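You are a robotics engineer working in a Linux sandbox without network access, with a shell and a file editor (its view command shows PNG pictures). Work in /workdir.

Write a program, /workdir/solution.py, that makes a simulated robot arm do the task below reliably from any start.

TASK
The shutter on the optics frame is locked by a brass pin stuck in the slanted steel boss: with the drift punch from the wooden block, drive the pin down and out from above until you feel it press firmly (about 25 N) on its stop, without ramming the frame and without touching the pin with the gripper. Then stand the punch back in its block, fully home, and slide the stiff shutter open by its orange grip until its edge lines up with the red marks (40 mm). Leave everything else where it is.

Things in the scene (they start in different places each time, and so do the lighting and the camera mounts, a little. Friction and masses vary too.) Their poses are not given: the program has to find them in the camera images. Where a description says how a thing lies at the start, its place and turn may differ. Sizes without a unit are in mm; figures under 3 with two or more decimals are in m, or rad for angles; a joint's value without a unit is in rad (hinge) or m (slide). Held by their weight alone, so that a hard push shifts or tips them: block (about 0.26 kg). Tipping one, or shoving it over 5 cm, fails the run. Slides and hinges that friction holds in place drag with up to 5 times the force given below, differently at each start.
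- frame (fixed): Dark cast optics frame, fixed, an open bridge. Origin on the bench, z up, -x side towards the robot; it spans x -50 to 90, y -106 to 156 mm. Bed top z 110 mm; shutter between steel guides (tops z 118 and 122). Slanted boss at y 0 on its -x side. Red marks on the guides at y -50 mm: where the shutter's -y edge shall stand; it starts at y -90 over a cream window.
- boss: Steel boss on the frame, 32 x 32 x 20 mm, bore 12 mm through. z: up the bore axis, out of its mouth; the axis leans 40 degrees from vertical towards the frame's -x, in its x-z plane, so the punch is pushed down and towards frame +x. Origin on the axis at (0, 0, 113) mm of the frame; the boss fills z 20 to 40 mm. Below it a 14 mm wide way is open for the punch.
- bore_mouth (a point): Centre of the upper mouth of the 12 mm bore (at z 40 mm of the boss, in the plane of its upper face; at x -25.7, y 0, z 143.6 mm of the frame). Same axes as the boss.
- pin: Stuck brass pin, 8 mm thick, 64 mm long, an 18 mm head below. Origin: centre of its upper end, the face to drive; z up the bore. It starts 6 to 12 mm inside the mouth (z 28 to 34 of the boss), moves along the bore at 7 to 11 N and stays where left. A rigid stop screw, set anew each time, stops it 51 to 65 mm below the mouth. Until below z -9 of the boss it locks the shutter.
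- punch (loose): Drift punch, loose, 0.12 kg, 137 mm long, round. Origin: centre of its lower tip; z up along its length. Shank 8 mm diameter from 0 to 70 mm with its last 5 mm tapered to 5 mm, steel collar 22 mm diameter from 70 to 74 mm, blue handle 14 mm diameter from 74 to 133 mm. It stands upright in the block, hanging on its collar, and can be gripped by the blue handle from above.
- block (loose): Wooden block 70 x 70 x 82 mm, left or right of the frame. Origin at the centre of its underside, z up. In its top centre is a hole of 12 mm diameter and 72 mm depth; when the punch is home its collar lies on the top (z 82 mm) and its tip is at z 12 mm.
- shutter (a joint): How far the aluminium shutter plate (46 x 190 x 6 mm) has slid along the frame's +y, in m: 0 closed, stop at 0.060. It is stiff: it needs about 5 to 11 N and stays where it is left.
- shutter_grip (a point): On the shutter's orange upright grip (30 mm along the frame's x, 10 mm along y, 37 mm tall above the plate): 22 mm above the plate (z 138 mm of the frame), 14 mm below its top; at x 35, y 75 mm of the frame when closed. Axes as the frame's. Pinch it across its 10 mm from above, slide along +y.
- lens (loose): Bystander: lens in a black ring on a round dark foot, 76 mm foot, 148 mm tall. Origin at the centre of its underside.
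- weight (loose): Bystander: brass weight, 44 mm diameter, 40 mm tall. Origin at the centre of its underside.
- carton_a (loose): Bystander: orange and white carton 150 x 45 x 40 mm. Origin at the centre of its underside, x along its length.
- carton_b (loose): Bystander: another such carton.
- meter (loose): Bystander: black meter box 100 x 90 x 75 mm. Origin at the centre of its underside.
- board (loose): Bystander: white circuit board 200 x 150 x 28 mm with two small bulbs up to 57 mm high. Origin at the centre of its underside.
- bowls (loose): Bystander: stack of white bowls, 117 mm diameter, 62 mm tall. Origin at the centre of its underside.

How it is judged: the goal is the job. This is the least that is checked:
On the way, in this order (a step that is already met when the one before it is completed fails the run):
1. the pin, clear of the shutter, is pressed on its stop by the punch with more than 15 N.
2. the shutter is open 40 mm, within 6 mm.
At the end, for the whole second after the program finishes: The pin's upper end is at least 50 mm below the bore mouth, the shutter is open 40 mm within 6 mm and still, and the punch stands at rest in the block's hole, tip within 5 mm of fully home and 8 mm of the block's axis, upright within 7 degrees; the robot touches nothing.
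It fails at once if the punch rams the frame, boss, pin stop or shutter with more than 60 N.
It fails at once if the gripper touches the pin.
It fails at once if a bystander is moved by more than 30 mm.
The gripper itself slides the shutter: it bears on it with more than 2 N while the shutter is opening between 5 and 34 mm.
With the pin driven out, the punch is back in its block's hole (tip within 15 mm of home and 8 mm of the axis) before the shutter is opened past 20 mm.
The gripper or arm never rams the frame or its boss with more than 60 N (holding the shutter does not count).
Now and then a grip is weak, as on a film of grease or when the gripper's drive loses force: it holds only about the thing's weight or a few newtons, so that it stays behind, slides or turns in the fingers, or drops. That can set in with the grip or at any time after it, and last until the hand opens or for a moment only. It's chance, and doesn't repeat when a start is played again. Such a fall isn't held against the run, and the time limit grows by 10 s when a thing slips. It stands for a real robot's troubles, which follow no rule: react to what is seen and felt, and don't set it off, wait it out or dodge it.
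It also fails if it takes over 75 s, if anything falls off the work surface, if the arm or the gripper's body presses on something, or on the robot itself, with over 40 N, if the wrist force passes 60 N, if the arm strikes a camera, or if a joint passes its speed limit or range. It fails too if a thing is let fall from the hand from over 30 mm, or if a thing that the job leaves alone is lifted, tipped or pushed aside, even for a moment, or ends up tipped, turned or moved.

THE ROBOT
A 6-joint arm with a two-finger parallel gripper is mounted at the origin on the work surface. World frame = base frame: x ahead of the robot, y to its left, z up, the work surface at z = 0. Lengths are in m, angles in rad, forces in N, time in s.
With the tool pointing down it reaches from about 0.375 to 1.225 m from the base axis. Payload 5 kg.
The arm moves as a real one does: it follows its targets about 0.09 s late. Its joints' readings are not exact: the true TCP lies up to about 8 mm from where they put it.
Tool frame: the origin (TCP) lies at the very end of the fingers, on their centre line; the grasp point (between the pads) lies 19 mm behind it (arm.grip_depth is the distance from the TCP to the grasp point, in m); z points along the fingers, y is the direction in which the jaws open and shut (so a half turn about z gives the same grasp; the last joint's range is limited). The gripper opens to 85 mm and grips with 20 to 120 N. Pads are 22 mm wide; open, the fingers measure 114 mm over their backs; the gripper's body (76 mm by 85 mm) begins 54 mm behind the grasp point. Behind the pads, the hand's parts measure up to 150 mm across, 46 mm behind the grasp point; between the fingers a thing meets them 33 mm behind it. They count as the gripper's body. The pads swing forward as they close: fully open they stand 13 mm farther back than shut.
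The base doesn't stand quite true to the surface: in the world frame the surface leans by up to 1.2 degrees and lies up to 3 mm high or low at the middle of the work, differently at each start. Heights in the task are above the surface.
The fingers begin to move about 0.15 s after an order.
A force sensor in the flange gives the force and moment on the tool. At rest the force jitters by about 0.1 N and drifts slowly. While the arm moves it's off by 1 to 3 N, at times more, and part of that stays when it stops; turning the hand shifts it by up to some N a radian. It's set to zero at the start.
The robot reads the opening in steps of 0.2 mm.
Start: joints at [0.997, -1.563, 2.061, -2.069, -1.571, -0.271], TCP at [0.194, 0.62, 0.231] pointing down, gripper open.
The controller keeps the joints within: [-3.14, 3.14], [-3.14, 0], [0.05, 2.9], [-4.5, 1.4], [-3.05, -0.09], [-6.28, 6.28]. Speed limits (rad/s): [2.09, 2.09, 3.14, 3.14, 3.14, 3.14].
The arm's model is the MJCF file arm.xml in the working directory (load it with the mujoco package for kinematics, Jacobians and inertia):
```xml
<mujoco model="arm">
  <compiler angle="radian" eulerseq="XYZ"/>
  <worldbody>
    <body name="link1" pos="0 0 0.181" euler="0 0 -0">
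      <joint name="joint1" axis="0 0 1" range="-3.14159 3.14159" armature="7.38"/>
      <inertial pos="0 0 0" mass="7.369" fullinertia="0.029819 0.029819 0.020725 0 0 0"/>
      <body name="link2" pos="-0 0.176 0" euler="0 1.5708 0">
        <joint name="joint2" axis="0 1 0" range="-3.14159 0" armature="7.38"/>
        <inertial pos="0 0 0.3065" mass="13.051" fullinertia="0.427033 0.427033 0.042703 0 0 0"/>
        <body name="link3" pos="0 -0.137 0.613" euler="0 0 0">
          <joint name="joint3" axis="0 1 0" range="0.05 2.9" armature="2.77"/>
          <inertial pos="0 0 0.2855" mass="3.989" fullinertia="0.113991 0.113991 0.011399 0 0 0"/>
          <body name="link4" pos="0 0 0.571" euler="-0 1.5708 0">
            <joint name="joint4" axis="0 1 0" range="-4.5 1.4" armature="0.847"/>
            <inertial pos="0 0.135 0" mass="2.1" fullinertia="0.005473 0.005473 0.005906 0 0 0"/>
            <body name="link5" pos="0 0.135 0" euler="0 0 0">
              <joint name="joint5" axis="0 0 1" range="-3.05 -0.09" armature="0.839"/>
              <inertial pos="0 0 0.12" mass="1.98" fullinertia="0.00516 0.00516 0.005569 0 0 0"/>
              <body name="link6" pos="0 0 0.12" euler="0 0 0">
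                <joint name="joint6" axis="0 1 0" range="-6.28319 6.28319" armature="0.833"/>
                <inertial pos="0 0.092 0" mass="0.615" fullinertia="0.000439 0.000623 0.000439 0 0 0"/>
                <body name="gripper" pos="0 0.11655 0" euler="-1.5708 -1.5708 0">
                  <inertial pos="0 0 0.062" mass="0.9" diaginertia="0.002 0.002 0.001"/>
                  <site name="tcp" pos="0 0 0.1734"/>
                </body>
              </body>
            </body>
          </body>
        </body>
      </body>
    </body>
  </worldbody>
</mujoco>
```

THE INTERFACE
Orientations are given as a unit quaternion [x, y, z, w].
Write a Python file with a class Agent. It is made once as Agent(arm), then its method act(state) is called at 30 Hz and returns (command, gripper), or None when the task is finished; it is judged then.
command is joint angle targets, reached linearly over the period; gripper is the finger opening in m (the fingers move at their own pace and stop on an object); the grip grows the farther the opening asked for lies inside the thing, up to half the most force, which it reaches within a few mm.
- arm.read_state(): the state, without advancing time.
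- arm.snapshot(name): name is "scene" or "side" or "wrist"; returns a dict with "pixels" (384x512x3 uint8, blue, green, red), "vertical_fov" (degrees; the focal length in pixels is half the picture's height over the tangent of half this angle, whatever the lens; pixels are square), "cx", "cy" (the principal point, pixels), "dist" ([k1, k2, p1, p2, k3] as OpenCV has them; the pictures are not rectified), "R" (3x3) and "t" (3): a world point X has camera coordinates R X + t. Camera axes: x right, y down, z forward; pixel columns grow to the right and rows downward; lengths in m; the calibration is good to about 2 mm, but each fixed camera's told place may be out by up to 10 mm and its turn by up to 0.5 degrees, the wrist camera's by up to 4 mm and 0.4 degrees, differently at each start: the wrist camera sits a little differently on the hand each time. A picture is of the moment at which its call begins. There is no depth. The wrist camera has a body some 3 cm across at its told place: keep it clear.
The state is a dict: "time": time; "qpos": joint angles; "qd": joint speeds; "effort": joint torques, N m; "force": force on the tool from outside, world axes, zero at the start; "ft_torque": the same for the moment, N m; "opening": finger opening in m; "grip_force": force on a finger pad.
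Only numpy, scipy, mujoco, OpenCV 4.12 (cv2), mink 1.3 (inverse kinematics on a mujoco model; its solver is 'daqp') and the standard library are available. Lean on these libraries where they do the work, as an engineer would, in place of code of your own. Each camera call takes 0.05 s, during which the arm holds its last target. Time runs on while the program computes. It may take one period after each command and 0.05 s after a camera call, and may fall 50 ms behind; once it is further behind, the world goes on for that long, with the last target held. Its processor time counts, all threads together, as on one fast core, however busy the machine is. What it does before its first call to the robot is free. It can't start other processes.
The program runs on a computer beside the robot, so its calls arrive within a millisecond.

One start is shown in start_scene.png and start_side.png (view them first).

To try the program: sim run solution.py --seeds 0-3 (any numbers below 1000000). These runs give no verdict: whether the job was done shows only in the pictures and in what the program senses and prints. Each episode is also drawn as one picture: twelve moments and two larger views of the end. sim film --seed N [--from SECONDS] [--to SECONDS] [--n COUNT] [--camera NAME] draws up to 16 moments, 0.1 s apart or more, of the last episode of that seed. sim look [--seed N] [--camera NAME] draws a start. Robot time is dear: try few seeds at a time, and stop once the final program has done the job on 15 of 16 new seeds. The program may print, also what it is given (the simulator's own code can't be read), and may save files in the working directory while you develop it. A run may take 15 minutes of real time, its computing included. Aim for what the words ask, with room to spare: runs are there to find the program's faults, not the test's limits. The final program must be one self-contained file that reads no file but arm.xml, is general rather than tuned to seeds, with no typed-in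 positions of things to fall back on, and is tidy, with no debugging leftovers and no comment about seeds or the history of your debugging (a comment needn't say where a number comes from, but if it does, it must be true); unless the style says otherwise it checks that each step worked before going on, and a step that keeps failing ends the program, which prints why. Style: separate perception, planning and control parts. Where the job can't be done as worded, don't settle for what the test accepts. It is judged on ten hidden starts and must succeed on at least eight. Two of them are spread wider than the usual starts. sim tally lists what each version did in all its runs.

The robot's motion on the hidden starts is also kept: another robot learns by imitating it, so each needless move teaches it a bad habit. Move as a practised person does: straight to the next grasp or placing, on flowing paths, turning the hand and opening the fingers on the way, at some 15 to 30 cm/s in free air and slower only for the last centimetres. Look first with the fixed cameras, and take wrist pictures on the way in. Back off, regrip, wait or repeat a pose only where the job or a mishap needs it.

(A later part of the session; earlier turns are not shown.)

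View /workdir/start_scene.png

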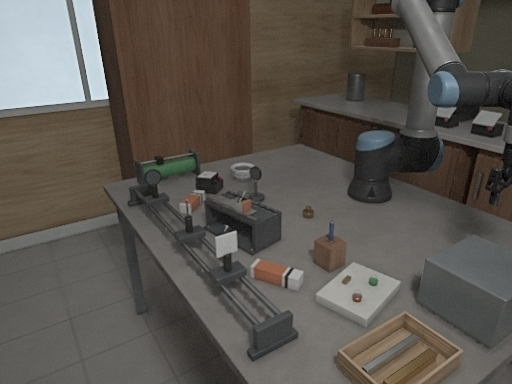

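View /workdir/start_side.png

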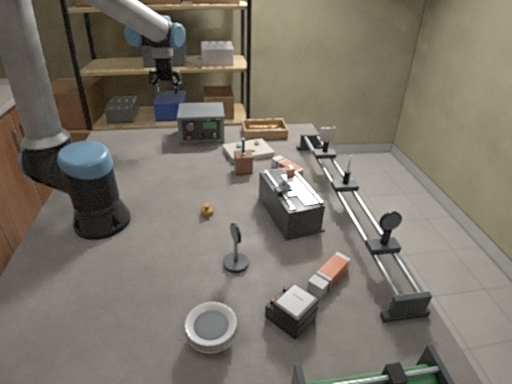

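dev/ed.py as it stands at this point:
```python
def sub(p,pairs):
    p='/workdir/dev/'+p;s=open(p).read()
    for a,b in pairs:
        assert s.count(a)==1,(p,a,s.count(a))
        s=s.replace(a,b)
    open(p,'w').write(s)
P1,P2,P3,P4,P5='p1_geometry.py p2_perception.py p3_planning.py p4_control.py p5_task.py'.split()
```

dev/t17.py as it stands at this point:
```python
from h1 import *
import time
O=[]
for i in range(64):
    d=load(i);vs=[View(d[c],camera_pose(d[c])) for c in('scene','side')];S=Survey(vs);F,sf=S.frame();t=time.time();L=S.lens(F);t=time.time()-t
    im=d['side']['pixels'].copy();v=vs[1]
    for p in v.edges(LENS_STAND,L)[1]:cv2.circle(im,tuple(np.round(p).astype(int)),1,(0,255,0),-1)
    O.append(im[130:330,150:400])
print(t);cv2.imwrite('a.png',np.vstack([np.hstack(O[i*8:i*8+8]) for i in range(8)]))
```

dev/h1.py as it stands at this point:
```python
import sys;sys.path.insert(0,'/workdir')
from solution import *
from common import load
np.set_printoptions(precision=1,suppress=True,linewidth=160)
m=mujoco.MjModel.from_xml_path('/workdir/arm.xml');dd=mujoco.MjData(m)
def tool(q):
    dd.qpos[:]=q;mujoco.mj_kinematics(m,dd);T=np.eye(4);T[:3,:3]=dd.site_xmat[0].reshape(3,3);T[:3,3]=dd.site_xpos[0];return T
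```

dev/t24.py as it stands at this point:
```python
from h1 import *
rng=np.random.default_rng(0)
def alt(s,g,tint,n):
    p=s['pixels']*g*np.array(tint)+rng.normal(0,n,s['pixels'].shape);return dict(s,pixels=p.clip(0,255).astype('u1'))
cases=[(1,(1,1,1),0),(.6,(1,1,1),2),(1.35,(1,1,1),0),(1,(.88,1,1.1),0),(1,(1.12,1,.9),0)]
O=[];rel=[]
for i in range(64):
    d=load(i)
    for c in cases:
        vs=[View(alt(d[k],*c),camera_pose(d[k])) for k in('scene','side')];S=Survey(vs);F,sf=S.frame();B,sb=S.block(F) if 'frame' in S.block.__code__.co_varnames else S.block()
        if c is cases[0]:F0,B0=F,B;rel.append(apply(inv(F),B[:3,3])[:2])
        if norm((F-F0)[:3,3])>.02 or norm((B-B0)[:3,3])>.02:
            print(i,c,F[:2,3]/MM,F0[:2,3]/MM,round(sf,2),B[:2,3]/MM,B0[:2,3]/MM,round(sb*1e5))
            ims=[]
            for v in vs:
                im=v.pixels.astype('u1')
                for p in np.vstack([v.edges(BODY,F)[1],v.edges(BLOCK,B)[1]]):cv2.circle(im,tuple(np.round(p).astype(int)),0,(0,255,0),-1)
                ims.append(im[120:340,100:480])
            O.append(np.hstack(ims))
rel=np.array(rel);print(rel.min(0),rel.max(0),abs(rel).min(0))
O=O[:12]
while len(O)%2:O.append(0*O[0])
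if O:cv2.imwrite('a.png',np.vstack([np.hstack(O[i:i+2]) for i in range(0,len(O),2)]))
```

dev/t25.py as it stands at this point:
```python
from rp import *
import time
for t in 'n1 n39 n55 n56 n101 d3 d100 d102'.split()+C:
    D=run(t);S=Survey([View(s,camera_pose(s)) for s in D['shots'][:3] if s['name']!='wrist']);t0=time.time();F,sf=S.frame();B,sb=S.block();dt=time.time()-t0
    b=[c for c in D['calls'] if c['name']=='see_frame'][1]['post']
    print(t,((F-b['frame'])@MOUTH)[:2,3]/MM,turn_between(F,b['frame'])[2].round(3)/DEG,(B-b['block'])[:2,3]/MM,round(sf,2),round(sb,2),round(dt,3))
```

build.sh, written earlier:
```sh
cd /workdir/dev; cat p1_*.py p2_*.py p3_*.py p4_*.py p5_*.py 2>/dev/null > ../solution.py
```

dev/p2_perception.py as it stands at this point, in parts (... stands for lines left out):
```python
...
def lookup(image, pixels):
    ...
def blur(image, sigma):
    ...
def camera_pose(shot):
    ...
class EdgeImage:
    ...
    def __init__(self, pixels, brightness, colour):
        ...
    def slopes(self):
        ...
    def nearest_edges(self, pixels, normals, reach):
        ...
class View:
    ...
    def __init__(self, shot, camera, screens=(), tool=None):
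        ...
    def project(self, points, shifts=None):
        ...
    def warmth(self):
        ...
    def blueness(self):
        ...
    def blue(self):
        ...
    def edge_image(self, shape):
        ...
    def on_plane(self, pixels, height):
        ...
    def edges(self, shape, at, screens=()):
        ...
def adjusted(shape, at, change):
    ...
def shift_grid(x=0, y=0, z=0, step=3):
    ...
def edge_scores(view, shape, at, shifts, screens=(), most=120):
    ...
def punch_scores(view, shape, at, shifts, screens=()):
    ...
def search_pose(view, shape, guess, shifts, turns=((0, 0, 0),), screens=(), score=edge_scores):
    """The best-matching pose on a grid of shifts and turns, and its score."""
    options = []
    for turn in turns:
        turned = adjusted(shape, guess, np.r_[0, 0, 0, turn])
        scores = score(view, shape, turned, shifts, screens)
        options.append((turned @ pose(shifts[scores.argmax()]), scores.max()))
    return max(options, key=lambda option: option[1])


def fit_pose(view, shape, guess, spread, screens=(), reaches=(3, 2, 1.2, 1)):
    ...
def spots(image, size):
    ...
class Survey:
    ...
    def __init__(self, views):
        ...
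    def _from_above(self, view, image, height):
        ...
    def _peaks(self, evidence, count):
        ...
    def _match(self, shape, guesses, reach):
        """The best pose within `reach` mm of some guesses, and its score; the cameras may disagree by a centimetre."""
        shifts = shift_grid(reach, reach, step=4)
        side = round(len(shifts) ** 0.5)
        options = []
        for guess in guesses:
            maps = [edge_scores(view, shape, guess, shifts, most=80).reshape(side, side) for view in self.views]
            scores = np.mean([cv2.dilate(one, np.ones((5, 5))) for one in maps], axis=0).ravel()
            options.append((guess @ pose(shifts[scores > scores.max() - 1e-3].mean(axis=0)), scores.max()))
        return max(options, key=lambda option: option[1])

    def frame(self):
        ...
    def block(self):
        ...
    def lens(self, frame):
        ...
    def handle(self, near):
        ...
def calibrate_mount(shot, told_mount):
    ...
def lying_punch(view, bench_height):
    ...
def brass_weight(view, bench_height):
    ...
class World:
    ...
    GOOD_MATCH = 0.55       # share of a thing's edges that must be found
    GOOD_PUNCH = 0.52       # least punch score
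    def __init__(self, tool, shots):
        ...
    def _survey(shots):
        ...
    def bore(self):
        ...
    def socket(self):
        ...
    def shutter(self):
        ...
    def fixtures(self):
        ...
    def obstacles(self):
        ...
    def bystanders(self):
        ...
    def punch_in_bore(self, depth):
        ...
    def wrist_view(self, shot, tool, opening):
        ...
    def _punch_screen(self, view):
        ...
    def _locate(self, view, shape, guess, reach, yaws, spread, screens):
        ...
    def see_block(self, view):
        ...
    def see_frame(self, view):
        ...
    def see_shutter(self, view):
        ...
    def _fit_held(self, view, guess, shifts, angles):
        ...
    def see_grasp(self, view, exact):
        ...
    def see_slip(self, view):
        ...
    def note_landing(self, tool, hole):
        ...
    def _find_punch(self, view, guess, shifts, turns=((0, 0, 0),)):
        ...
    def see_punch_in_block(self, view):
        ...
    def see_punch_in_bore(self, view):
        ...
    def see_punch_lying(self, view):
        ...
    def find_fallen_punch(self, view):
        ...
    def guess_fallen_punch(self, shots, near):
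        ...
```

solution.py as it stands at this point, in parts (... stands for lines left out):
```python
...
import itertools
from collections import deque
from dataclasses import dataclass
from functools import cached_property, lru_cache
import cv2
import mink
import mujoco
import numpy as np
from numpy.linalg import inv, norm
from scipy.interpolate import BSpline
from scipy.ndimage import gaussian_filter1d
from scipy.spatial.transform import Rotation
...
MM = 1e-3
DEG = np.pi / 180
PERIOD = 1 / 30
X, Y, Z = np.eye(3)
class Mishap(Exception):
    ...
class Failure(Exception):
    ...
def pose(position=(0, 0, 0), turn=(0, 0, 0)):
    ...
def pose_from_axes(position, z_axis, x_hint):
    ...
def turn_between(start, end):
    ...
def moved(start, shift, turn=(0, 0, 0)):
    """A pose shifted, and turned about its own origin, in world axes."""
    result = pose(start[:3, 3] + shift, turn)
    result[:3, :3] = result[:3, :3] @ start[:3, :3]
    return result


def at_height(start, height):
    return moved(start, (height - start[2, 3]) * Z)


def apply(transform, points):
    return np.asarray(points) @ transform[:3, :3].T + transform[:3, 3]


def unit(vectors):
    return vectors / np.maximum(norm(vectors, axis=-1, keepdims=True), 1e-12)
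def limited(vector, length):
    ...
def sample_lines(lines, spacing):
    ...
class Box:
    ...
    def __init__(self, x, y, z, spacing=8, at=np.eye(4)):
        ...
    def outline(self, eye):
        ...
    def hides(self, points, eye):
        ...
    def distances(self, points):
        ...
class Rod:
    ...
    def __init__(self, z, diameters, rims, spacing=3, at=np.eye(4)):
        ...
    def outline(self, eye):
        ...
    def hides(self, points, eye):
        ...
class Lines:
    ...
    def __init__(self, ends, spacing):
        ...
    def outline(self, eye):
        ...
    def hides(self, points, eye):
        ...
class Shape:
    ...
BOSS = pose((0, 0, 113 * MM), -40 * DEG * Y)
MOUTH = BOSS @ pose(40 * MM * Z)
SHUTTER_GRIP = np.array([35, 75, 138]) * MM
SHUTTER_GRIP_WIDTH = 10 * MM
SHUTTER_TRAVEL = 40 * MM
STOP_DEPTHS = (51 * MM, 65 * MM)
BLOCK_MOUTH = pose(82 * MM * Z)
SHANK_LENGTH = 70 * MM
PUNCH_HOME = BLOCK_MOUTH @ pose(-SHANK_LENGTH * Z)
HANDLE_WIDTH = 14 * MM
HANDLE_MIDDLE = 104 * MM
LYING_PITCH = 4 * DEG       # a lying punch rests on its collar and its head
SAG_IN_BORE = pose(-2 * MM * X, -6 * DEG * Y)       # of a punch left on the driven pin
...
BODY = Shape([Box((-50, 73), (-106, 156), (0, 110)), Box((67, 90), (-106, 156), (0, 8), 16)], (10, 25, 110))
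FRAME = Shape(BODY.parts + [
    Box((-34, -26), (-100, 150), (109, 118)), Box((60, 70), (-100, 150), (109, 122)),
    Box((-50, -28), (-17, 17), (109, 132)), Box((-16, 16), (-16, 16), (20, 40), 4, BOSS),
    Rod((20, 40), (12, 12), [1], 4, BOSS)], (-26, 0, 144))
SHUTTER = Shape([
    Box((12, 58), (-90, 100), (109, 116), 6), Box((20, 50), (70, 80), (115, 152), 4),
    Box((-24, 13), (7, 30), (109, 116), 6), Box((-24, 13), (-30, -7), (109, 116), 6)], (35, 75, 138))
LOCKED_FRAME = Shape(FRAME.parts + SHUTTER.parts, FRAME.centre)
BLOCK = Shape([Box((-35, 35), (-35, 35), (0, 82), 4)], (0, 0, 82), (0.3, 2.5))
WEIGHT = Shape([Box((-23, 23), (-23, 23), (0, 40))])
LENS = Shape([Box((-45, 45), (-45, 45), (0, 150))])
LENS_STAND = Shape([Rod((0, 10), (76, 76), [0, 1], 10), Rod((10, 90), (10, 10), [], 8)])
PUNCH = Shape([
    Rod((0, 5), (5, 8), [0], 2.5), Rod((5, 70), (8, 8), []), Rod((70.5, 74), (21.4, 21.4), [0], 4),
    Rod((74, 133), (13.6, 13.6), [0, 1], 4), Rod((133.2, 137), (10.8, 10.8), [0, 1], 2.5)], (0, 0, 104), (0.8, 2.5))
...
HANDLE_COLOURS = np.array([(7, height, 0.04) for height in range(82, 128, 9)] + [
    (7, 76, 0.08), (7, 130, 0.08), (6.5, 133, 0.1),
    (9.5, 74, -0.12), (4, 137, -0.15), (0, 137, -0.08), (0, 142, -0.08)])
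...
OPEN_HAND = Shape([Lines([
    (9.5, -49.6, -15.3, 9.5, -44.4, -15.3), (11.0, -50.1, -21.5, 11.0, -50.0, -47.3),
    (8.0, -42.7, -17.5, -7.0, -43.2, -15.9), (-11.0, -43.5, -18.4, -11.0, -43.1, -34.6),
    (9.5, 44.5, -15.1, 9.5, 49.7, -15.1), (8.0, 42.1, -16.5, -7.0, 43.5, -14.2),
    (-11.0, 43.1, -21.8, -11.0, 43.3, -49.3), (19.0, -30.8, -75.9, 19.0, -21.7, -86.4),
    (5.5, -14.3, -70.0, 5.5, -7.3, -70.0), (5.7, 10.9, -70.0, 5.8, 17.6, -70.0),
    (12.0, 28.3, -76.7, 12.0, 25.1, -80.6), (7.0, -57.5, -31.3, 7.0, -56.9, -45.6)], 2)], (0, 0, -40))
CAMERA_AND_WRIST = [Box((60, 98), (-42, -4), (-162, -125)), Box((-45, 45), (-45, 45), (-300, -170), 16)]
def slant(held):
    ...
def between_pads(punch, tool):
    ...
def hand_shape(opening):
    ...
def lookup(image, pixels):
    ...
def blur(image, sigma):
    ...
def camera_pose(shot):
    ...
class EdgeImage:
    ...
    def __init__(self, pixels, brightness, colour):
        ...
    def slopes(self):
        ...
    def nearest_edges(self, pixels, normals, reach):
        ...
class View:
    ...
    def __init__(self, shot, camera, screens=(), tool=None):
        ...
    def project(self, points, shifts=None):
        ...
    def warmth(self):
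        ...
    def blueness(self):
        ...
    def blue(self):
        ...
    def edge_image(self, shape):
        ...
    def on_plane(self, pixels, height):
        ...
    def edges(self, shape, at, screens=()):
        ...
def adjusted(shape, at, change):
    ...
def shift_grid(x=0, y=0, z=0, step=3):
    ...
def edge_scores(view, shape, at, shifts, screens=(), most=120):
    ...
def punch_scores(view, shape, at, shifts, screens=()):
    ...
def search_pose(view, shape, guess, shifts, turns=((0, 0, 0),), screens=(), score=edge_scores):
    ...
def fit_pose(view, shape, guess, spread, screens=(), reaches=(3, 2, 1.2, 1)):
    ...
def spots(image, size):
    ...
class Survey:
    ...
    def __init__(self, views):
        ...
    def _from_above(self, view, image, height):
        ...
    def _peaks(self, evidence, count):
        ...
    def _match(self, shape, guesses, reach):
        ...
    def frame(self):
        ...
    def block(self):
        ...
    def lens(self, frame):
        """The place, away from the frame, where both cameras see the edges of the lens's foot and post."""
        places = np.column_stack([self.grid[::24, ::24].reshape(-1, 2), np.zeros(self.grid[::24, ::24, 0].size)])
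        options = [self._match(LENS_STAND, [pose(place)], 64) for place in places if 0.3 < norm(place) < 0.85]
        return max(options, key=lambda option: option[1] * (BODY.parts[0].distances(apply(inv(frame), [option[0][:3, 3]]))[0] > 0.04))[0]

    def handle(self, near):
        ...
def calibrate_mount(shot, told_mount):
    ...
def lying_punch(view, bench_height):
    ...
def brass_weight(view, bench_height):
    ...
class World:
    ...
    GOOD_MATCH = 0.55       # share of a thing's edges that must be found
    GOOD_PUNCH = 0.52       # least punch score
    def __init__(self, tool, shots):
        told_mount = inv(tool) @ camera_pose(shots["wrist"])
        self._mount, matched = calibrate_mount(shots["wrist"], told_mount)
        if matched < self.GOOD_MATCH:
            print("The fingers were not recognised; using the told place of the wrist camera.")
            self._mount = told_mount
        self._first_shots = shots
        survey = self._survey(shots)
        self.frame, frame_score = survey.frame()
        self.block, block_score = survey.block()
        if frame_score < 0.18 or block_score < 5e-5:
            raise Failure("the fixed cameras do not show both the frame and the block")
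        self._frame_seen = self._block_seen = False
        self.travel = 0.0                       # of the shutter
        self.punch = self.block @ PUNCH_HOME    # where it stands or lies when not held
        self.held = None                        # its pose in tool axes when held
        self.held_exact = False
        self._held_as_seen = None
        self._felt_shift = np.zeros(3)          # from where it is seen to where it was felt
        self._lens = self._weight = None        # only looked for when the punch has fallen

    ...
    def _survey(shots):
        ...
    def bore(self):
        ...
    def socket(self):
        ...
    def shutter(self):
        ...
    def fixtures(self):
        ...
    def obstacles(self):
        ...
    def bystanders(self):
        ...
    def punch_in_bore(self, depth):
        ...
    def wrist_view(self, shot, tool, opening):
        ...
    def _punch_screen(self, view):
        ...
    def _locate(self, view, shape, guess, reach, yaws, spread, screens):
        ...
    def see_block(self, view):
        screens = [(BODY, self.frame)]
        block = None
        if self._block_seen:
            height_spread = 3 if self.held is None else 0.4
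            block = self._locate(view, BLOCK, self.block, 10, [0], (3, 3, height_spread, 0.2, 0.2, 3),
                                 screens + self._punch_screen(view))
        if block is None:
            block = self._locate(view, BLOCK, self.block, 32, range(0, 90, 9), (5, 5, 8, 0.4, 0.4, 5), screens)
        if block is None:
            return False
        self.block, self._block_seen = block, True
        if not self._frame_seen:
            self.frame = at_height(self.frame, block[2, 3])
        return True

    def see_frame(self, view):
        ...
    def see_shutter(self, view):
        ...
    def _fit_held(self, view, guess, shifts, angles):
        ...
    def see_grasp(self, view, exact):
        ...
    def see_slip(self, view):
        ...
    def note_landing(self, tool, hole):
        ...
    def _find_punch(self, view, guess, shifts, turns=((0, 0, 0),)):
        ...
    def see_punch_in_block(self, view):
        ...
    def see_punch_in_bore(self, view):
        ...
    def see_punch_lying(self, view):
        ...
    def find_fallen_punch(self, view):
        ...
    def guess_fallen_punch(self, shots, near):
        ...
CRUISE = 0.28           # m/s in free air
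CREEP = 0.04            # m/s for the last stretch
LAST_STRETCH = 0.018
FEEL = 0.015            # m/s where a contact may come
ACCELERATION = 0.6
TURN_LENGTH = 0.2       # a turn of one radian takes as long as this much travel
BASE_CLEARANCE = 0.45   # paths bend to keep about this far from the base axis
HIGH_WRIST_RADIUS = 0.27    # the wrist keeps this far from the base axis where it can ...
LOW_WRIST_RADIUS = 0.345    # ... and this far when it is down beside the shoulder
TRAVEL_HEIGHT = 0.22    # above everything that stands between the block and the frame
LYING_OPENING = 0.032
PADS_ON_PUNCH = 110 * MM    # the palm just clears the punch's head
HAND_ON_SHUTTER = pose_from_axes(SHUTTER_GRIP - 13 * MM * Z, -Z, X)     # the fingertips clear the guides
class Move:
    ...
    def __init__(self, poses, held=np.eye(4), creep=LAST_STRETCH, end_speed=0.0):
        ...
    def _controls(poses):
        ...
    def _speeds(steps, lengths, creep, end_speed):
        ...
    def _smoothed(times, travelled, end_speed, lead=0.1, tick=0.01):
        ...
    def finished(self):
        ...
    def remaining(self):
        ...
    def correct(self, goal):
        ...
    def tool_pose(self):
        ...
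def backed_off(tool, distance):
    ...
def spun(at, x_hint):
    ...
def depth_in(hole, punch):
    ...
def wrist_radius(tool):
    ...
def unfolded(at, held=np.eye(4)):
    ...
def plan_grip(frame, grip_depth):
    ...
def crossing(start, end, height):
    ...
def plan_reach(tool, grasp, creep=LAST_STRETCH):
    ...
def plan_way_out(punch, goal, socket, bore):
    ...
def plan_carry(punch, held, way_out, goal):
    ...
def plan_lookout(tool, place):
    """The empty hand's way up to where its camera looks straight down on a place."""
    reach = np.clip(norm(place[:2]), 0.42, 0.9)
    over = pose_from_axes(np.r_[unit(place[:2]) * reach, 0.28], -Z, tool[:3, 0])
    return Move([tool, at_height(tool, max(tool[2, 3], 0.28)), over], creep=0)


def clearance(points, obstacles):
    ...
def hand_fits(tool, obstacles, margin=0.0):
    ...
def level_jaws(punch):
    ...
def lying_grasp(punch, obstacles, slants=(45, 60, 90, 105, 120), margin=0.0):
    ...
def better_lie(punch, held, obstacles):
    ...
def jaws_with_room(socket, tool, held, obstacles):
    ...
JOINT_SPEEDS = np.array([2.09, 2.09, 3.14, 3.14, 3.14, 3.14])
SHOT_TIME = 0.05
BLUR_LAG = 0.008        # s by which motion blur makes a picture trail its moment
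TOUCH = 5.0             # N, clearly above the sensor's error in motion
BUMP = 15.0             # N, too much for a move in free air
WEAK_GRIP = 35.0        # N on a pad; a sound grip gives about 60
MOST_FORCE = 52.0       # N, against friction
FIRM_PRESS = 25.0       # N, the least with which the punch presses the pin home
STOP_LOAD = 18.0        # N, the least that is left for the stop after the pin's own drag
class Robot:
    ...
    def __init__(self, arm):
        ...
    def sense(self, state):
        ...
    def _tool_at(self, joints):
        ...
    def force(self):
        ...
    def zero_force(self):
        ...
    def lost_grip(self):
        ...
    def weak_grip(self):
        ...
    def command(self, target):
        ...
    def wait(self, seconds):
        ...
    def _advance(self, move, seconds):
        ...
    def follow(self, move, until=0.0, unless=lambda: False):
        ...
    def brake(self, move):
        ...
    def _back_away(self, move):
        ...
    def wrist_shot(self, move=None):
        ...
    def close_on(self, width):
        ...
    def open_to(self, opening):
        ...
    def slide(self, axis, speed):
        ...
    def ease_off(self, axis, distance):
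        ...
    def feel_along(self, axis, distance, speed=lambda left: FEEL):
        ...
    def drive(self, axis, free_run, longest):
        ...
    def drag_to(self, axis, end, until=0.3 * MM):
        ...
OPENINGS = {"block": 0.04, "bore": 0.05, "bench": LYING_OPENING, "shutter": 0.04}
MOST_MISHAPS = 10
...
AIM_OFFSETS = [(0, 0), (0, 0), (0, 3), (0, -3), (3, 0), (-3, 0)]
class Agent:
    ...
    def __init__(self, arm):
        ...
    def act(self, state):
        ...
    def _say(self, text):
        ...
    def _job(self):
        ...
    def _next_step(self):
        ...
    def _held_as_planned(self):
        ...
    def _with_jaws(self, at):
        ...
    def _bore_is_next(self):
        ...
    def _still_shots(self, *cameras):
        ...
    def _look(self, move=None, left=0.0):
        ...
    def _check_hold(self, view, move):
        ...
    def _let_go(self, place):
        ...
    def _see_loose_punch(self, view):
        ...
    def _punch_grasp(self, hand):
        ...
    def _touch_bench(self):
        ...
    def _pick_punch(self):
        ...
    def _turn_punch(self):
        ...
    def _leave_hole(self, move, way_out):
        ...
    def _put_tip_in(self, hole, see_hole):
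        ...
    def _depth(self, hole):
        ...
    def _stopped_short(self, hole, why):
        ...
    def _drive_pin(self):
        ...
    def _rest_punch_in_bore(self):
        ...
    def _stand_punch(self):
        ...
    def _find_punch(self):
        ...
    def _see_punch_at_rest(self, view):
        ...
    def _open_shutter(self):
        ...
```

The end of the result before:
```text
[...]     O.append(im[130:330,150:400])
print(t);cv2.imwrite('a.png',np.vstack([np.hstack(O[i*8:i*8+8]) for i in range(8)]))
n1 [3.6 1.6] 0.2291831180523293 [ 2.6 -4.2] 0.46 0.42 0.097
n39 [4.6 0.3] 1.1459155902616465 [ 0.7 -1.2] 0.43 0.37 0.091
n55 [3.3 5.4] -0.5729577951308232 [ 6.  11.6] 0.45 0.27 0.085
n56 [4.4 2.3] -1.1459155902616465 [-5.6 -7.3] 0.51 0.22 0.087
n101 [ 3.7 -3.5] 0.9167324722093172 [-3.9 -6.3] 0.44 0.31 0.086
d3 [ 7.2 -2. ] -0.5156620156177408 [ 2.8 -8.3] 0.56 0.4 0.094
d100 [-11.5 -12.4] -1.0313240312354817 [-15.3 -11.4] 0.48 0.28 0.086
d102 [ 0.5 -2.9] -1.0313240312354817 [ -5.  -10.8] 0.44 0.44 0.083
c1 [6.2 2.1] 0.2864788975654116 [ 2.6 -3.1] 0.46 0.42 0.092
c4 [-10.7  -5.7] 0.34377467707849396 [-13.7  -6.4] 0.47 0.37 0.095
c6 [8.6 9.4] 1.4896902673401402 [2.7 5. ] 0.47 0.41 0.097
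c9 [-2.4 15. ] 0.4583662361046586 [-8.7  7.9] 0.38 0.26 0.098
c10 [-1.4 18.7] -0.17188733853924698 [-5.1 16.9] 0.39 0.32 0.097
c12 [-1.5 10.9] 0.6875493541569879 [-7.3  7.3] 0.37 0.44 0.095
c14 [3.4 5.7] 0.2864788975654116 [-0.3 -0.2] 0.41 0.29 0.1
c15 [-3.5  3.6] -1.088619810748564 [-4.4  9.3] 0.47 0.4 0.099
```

```bash
cd /workdir/dev; python - <<'E'
from ed import *
sub(P2,[("""        self.block, self._block_seen = block, True
        if not self._frame_seen:
            self.frame = at_height(self.frame, block[2, 3])
""","""        if not self._frame_seen:        # the fixed cameras are out by about as much for the frame
            self.frame = moved(self.frame, (block - self.block)[:3, 3])
        self.block, self._block_seen = block, True
"""),
("""        places = np.column_stack([self.grid[::24, ::24].reshape(-1, 2), np.zeros(self.grid[::24, ::24, 0].size)])
        options = [self._match(LENS_STAND, [pose(place)], 64) for place in places if 0.3 < norm(place) < 0.85]
        return max(options, key=lambda option: option[1] * (BODY.parts[0].distances(apply(inv(frame), [option[0][:3, 3]]))[0] > 0.04))[0]
""","""        tiles = [pose((x, y, 0)) for x, y in self.grid[::24, ::24].reshape(-1, 2) if 0.3 < np.hypot(x, y) < 0.8]
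        options = [self._match(LENS_STAND, [tile], 64) for tile in tiles]
        away = BODY.parts[0].distances([(inv(frame) @ at)[:3, 3] for at, _ in options]) > 0.04
        return max(itertools.compress(options, away), key=lambda option: option[1])[0]
"""),
("frame_score < 0.18 or block_score < 5e-5","frame_score < 0.25 or block_score < 0.1"),
])
sub(P1,[('''def at_height(start, height):
    return moved(start, (height - start[2, 3]) * Z)


''','')])
sub(P3,[("at_height(tool, max(tool[2, 3], 0.28))","moved(tool, max(over[2, 3] - tool[2, 3], 0) * Z)")])
E
cd ..; sh dev/build.sh; cd dev; python t17.py; python - <<'E'
from h1 import *
W=[]
for i in range(0,64,2):
    d=load(i);S=Survey([View(d[c],camera_pose(d[c])) for c in('scene','side')]);F,sf=S.frame()
    ev=np.prod([S._from_above(v, spots(v.warmth, 1.5), SHUTTER_GRIP[2]) + 0.002 for v in S.views], axis=0)
    for k,(p,_) in enumerate(S._peaks(ev,8)):
        f,s=S._match(BODY, [pose(p, y*DEG*Z)@pose(-SHUTTER_GRIP*(1,1,0)) for y in range(-48,49,3)],28)
        if norm((f-F)[:3,3])>.02:W.append((round(s,2),k,round(norm((f-F)[:3,3])/MM)))
print(sorted(W)[-12:])
E
```

View /workdir/dev/a.png

```text
0.19512057304382324
[(np.float64(0.18), 2, 224), (np.float64(0.18), 2, 623), (np.float64(0.18), 3, 881), (np.float64(0.18), 6, 73), (np.float64(0.18), 6, 586), (np.float64(0.18), 6, 690), (np.float64(0.18), 6, 695), (np.float64(0.18), 7, 631), (np.float64(0.21), 1, 51), (np.float64(0.26), 1, 33), (np.float64(0.29), 4, 23), (np.float64(0.37), 1, 22)]
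```

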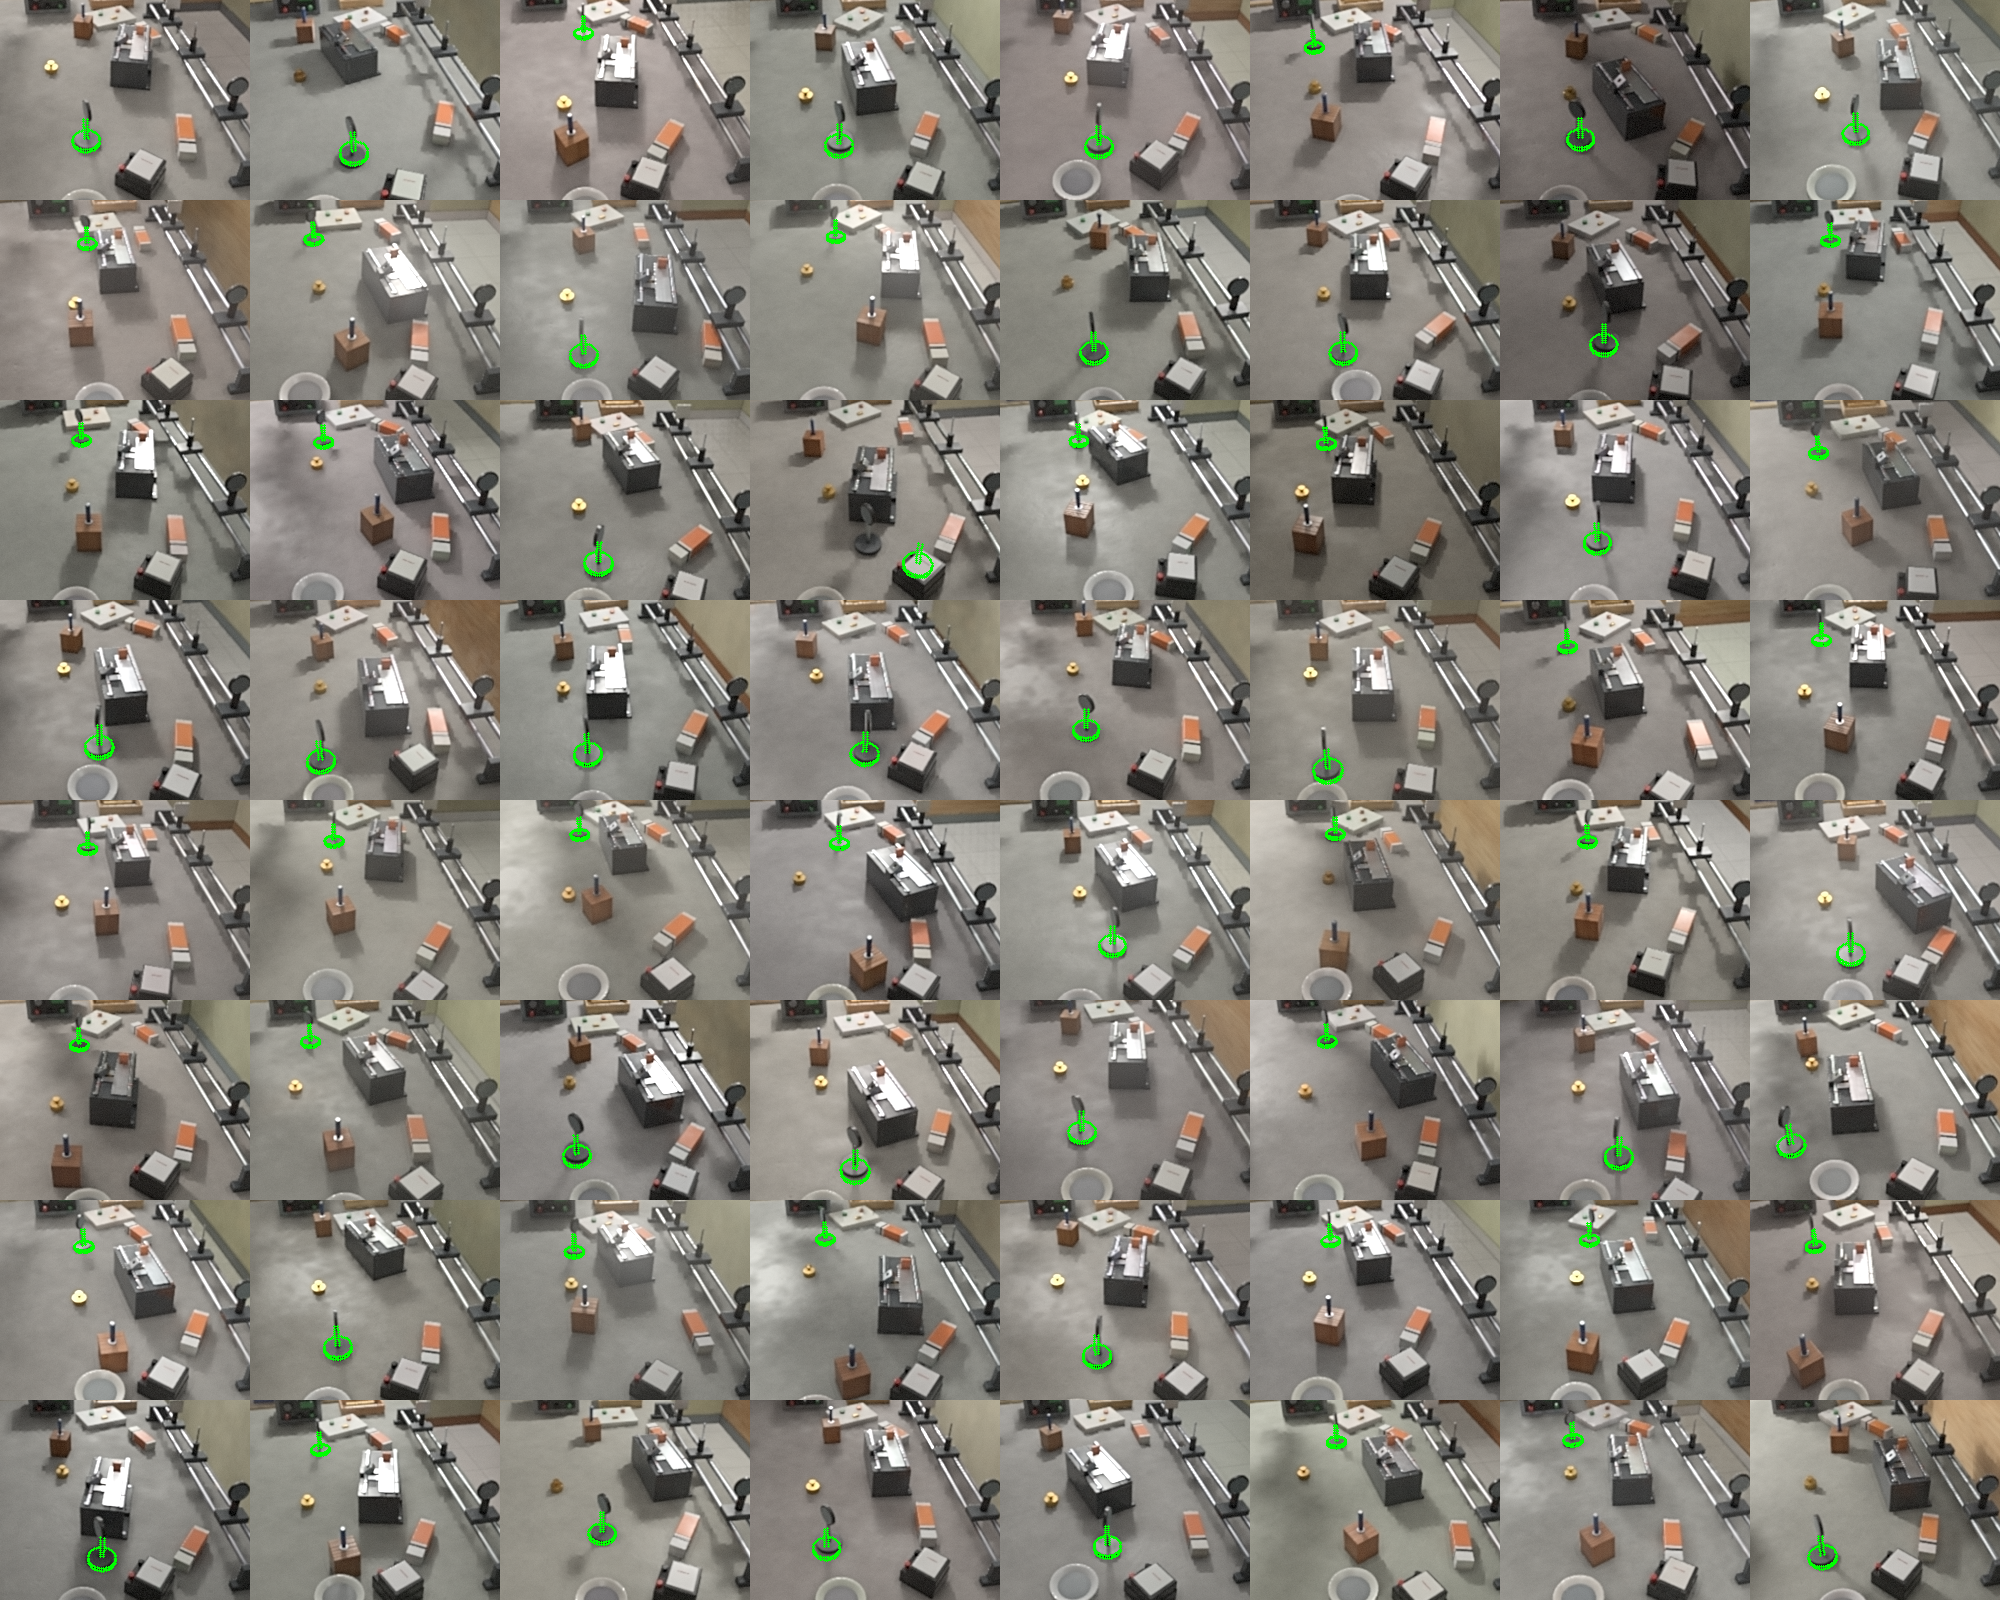

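```bash
cd /workdir/dev; python - <<'E'
from ed import *
sub(P2,[("""                break
        return max(options, key=lambda option: option[1])
""","""                break
        best, _ = max(options, key=lambda option: option[1])
        return self._match(BODY, [moved(best, 0, yaw * DEG * Z) for yaw in range(-4, 5)], 28)
""")])
E
cd ..; sh dev/build.sh; cd dev; python t24.py; python t25.py | head -8; awk 'length>120{print FILENAME":"FNR": "length}' p[1-5]_*.py; sed -n 200,495p p2_perception.py
```

```text
[-0.3 -0.4] [-0.   0.4] [0.  0.2]
n1 [3.6 1.6] 0.2291831180523293 [ 2.6 -4.2] 0.46 0.42 0.12
n39 [4.6 0.3] 1.1459155902616465 [ 0.7 -1.2] 0.43 0.37 0.108
n55 [3.3 5.4] -0.5729577951308232 [ 6.  11.6] 0.45 0.27 0.102
n56 [3.  5.2] -0.17188733853924698 [-5.6 -7.3] 0.51 0.22 0.11
n101 [ 3.7 -3.5] 0.9167324722093172 [-3.9 -6.3] 0.44 0.31 0.107
d3 [7.1 0.4] 0.5156620156177408 [ 2.8 -8.3] 0.57 0.4 0.104
d100 [-11.5 -12.4] -1.0313240312354817 [-15.3 -11.4] 0.48 0.28 0.104
d102 [-1.9 -6.1] -0.0 [ -5.  -10.8] 0.45 0.44 0.106
        self.grid = np.stack(np.meshgrid(np.arange(0.1, 1.0, 0.005), np.arange(-0.7, 0.7, 0.005)), axis=-1)

    def _from_above(self, view, image, height):
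        return lookup(image, view.project(np.dstack([self.grid, np.full(self.grid.shape[:2], height)])))

    def _peaks(self, evidence, count):
        evidence = blur(evidence, 1)
        for _ in range(count):
            place = self.grid[np.unravel_index(evidence.argmax(), evidence.shape)]
            yield np.r_[place, 0], evidence.max()
            evidence = evidence * (norm(self.grid - place, axis=2) > 0.04)

    def _match(self, shape, guesses, reach):
        """The best pose within `reach` mm of some guesses, and its score; the cameras may disagree by a centimetre."""
        shifts = shift_grid(reach, reach, step=4)
        side = round(len(shifts) ** 0.5)
        options = []
        for guess in guesses:
            maps = [edge_scores(view, shape, guess, shifts, most=80).reshape(side, side) for view in self.views]
            scores = np.mean([cv2.dilate(one, np.ones((5, 5))) for one in maps], axis=0).ravel()
            options.append((guess @ pose(shifts[scores > scores.max() - 1e-3].mean(axis=0)), scores.max()))
        return max(options, key=lambda option: option[1])

    def frame(self):
        """Orange spots at the height of the shutter's grip propose places; the body's edges decide."""
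        evidence = np.prod([self._from_above(view, spots(view.warmth, 1.5), SHUTTER_GRIP[2]) + 0.002
                            for view in self.views], axis=0)
        to_frame = pose(-SHUTTER_GRIP * (1, 1, 0))
        options = []
        for place, _ in self._peaks(evidence, 12):
            options.append(self._match(BODY, [pose(place, yaw * DEG * Z) @ to_frame for yaw in range(-48, 49, 3)], 28))
            if options[-1][1] > 0.33:
                break
        best, _ = max(options, key=lambda option: option[1])
        return self._match(BODY, [moved(best, 0, yaw * DEG * Z) for yaw in range(-4, 5)], 28)

    def block(self):
        """The place where both cameras see wood with a blue handle above it, adjusted to the block's edges."""
        evidence = 1.0
        for view in self.views:
            warmth = view.warmth
            wood = blur(np.clip((warmth - np.median(warmth[::4, ::4])) / 0.05, 0, 1), 3)
            handle = spots(view.blueness, 1.2)
            evidence = evidence * self._from_above(view, wood, 0.05) * (self._from_above(view, handle, 0.118) + 0.003)
        place, _ = next(self._peaks(evidence, 1))
        return self._match(BLOCK, [pose(place, yaw * DEG * Z) for yaw in range(-45, 45, 9)], 44)

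    def lens(self, frame):
        """The place, away from the frame, where both cameras see the edges of the lens's foot and post."""
        tiles = [pose((x, y, 0)) for x, y in self.grid[::24, ::24].reshape(-1, 2) if 0.3 < np.hypot(x, y) < 0.8]
        options = [self._match(LENS_STAND, [tile], 64) for tile in tiles]
        away = BODY.parts[0].distances([(inv(frame) @ at)[:3, 3] for at, _ in options]) > 0.04
        return max(itertools.compress(options, away), key=lambda option: option[1])[0]

    def handle(self, near):
        """The likeliest place of the blue handle lying within reach of a point."""
        nearness = np.exp(-0.5 * (norm(self.grid - near[:2], axis=2) / 0.4) ** 2).astype(np.float32)
        handles = [spots(view.blueness, 1.2) for view in self.views]
        evidence = np.max([np.prod([self._from_above(view, handle, height) + 0.003
                                    for view, handle in zip(self.views, handles)], axis=0)
                           for height in (0.01, 0.04, 0.125)], axis=0)
        return next(self._peaks(evidence * nearness, 1))[0]


def calibrate_mount(shot, told_mount):
    """The wrist camera's true pose on the hand, from a picture of the open fingers."""
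    view = View(shot, told_mount)
    hand, _ = search_pose(view, OPEN_HAND, np.eye(4), shift_grid(4, 4, 4, step=1))
    hand, matched = fit_pose(view, OPEN_HAND, hand, (2, 2, 2, 0.15, 0.15, 0.15), reaches=(2, 1.2, 1))
    return inv(hand) @ told_mount, matched


def lying_punch(view, bench_height):
    """The best pose for a punch lying level where the picture has its largest blue patch, or None."""
    count, labels, stats, _ = cv2.connectedComponentsWithStats((view.blue > 0.5).astype(np.uint8))
    options = []
    for label in sorted(range(1, count), key=lambda label: -stats[label, cv2.CC_STAT_AREA])[:3]:
        if stats[label, cv2.CC_STAT_AREA] < 40:
            break
        pixels = np.argwhere(labels == label)[:, ::-1].astype(float)
        for height in bench_height + np.array([9, 22, 37, 50, 70, 91, 119, 128]) * MM:
            patch = view.on_plane(pixels, height)
            middle = patch.mean(axis=0)
            length = np.linalg.eigh(np.cov(patch.T))[1][:, -1]
            for axis in (length, -length):
                axis = unit(axis - LYING_PITCH * Z)
                guess = pose_from_axes(middle - HANDLE_MIDDLE * axis, axis, np.cross(Z, axis))
                options.append(search_pose(view, PUNCH, guess, shift_grid(2, 0, 6, step=2), score=punch_scores))
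    return max(options, key=lambda option: option[1], default=(None, 0.0))


def brass_weight(view, bench_height):
    """The pose of the picture's largest brass-coloured patch, or None."""
    blue, green, red = cv2.split(blur(view.pixels, 1))
    brass = (green - blue > 0.08 * (blue + green + red + 30)) & (green - blue > red - green)
    count, _, stats, centres = cv2.connectedComponentsWithStats(brass.astype(np.uint8))
    sizes = [(stats[label, cv2.CC_STAT_AREA], label) for label in range(1, count)]
    size, label = max((entry for entry in sizes if entry[0] < 3000), default=(0, 0))
    return pose(view.on_plane(centres[label], bench_height + 0.02)[0] - 0.02 * Z) if size > 100 else None


class World:
    """What is known of the things, kept up to date from pictures.

    Wrist pictures put each thing where the joint readings say the hand would meet it,
    so the arm's own errors drop out close to where a picture was taken.
    """

    GOOD_MATCH = 0.55       # share of a thing's edges that must be found
    GOOD_PUNCH = 0.52       # least punch score

    def __init__(self, tool, shots):
        told_mount = inv(tool) @ camera_pose(shots["wrist"])
        self._mount, matched = calibrate_mount(shots["wrist"], told_mount)
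        if matched < self.GOOD_MATCH:
            print("The fingers were not recognised; using the told place of the wrist camera.")
            self._mount = told_mount
        self._first_shots = shots
        survey = self._survey(shots)
        self.frame, frame_score = survey.frame()
        self.block, block_score = survey.block()
        if frame_score < 0.25 or block_score < 0.1:
            raise Failure("the fixed cameras do not show both the frame and the block")
        self._frame_seen = self._block_seen = False
        self.travel = 0.0                       # of the shutter
        self.punch = self.block @ PUNCH_HOME    # where it stands or lies when not held
        self.held = None                        # its pose in tool axes when held
        self.held_exact = False
        self._held_as_seen = None
        self._felt_shift = np.zeros(3)          # from where it is seen to where it was felt
        self._lens = self._weight = None        # only looked for when the punch has fallen

    @staticmethod
    def _survey(shots):
        return Survey([View(shots[name], camera_pose(shots[name])) for name in ("scene", "side")])

    @property
    def bore(self):
        return self.frame @ MOUTH

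    @property
    def socket(self):
        """The mouth of the block's hole."""
        return self.block @ BLOCK_MOUTH

    @property
    def shutter(self):
        return self.frame @ pose(self.travel * Y)

    @property
    def fixtures(self):
        return [(FRAME, self.frame), (SHUTTER, self.shutter), (BLOCK, self.block)]

    @property
    def obstacles(self):
        return self.fixtures + self.bystanders

    @property
    def bystanders(self):
        return [(shape, at) for shape, at in ((LENS, self._lens), (WEIGHT, self._weight)) if at is not None]

    def punch_in_bore(self, depth):
        return self.bore @ SAG_IN_BORE @ pose(-depth * Z)

    def wrist_view(self, shot, tool, opening):
        return View(shot, tool @ self._mount, [(hand_shape(opening), tool)], tool)

    def _punch_screen(self, view):
        return [(PUNCH, self.punch if self.held is None else view.tool @ self.held)]

    def _locate(self, view, shape, guess, reach, yaws, spread, screens):
        """Search within `reach` mm and some yaws (degrees) of a guess, then fit; None if nothing matches."""
        shifts = shift_grid(reach, reach, step=4 if reach > 12 else 2)
        found, _ = search_pose(view, shape, guess, shifts, np.outer(yaws, DEG * Z), screens)
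        reaches = (4, 3, 2, 2, 1.2, 1) if reach > 12 else (2, 1.2, 1)
        found, matched = fit_pose(view, shape, found, spread, screens, reaches)
        return found if matched >= self.GOOD_MATCH else None

    def see_block(self, view):
        screens = [(BODY, self.frame)]
        block = None
        if self._block_seen:
            height_spread = 3 if self.held is None else 0.4
            block = self._locate(view, BLOCK, self.block, 10, [0], (3, 3, height_spread, 0.2, 0.2, 3),
                                 screens + self._punch_screen(view))
        if block is None:
            block = self._locate(view, BLOCK, self.block, 32, range(0, 90, 9), (5, 5, 8, 0.4, 0.4, 5), screens)
        if block is None:
            return False
        if not self._frame_seen:        # the fixed cameras are out by about as much for the frame
            self.frame = moved(self.frame, (block - self.block)[:3, 3])
        self.block, self._block_seen = block, True
        return True

    def see_frame(self, view):
        """Update the frame while the shutter is still closed."""
        screens = self._punch_screen(view)
        frame = None
        if self._frame_seen:
            frame = self._locate(view, LOCKED_FRAME, self.frame, 10, [0], (3, 3, 3, 0.7, 0.7, 0.7), screens)
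        if frame is None:
            frame = self._locate(view, LOCKED_FRAME, self.frame, 28, range(-4, 5, 2), (5, 5, 8, 1, 1, 2), screens)
        if frame is None:
            return False
        self.frame, self._frame_seen = frame, True
        return True

    def see_shutter(self, view):
        """Update the frame and, against it, the shutter's travel."""
        frame, frame_matched = fit_pose(view, FRAME, self.frame, (1, 1, 1, 0.2, 0.2, 0.2), [(SHUTTER, self.shutter)])
        screens = [(FRAME, frame)]
        guess, _ = search_pose(view, SHUTTER, frame @ pose(self.travel * Y), shift_grid(y=45, step=1), screens=screens)
        shutter, matched = fit_pose(view, SHUTTER, guess, (0, 3, 0, 0, 0, 0), screens)
        if min(matched, frame_matched) < 0.4:
            return False
        self.frame, self.travel = frame, (inv(frame) @ shutter)[1, 3]
        return True

    def _fit_held(self, view, guess, shifts, angles):
        """The punch's pose in tool axes and its score; between flat pads it can only slide and swing."""
        turns = np.outer(angles, DEG * X)
        found, _ = search_pose(view, PUNCH, view.tool @ guess, shifts, turns, self.fixtures, punch_scores)
        swing = 0.3 + np.ptp(angles) / 8
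        found, _ = fit_pose(view, PUNCH, found, (0.5, 1, 1.5, swing, 0.1, 0), self.fixtures, (1.5, 1))
        return inv(view.tool) @ found, punch_scores(view, PUNCH, found, shift_grid(), self.fixtures)[0]

    def see_grasp(self, view, exact):
        """Note how the punch sits in the fingers that have just closed on it.

        If it stood `exact`ly where it was thought to, that says more than a picture of the held punch.
        """
        self.held = inv(view.tool) @ between_pads(self.punch, view.tool)
        self._held_as_seen, _ = self._fit_held(view, self.held, shift_grid(0, 2 if exact else 5, 8, step=1), [0])
        self._felt_shift = np.zeros(3)
        self.held_exact = exact and norm((self._held_as_seen - self.held)[:3, 3]) < 3.5 * MM
        if not self.held_exact:
            self.held = self._held_as_seen

    def see_slip(self, view):
        """Whether the punch has moved in the fingers; keeps its pose there up to date."""
        before = self._held_as_seen
        kept, kept_score = self._fit_held(view, before, shift_grid(0, 1, 1, step=1), [0])
        to_fingers = -round(slant(before) / DEG)
        slides = shift_grid(0, 6, 32, step=2) - 12 * MM * Z
        options = []
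        for swing in range(min(to_fingers, 0) - 35, max(to_fingers, 0) + 36, 5):
            rough, score = search_pose(view, PUNCH, view.tool @ before, slides, [swing * DEG * X], score=punch_scores)
            doubt = min(0.006 * abs(swing), 0.12)       # it slides more readily than it swings
            options.append((score - doubt, doubt, inv(view.tool) @ rough))
        _, doubt, rough = max(options, key=lambda option: option[0])
        found, score = self._fit_held(view, rough, shift_grid(0, 2, 5, step=1), (-2, 0, 2))
        better = score - doubt > kept_score + 0.08
        marks = np.outer([0, 74, 137] if self.held_exact else [74, 137], Z) * MM
        pixels = [view.project(apply(view.tool @ at, marks)) for at in (before, found)]
        slipped = better and norm(pixels[1] - pixels[0], axis=1).max() > 6.5
        if slipped or not self.held_exact:
            self._held_as_seen = found if better else kept
            self.held, self.held_exact = moved(self._held_as_seen, self._felt_shift), False
        return slipped

    def note_landing(self, tool, hole):
        """The tip touches the face round a hole, which shows how far along the line of sight it really is."""
        to_hole = inv(hole) @ tool
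        eye, tip = self._mount[:3, 3], self.held[:3, 3]
        eye_height, tip_height = apply(to_hole, [eye, tip])[:, 2]
        shift = limited((tip - eye) * tip_height / (eye_height - tip_height), 12 * MM)
        self._felt_shift = self._felt_shift + shift
        self.held, self.held_exact = moved(self.held, shift), False

    def _find_punch(self, view, guess, shifts, turns=((0, 0, 0),)):
        found, score = search_pose(view, PUNCH, guess, shifts, turns, self.fixtures, punch_scores)
        return found if score >= self.GOOD_PUNCH else None

    def see_punch_in_block(self, view):
        home = self.block @ PUNCH_HOME
        if self._find_punch(view, home, shift_grid(6, 6, 3, step=1.5)) is None:
            return False
        self.punch = home
        return True

    def see_punch_in_bore(self, view):
        found = self._find_punch(view, self.punch_in_bore(58 * MM), shift_grid(3, 3, 18, step=1.5))
        if found is None:
            return False
        self.punch = self.punch_in_bore(-apply(inv(self.bore), found[:3, 3])[2])
        return True

    def see_punch_lying(self, view):
        """Update the lying punch's pose from a guess that is good to some millimetres."""
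        found = self._find_punch(view, self.punch, shift_grid(6, 9, 9, step=1.5), np.outer((-2, 0, 2), DEG * Y))
        if found is None:
            return False
        self.punch, _ = fit_pose(view, PUNCH, found, (2, 2, 2, 0.3, 2, 0), reaches=(2, 1.2, 1))
        return True

    def find_fallen_punch(self, view):
```

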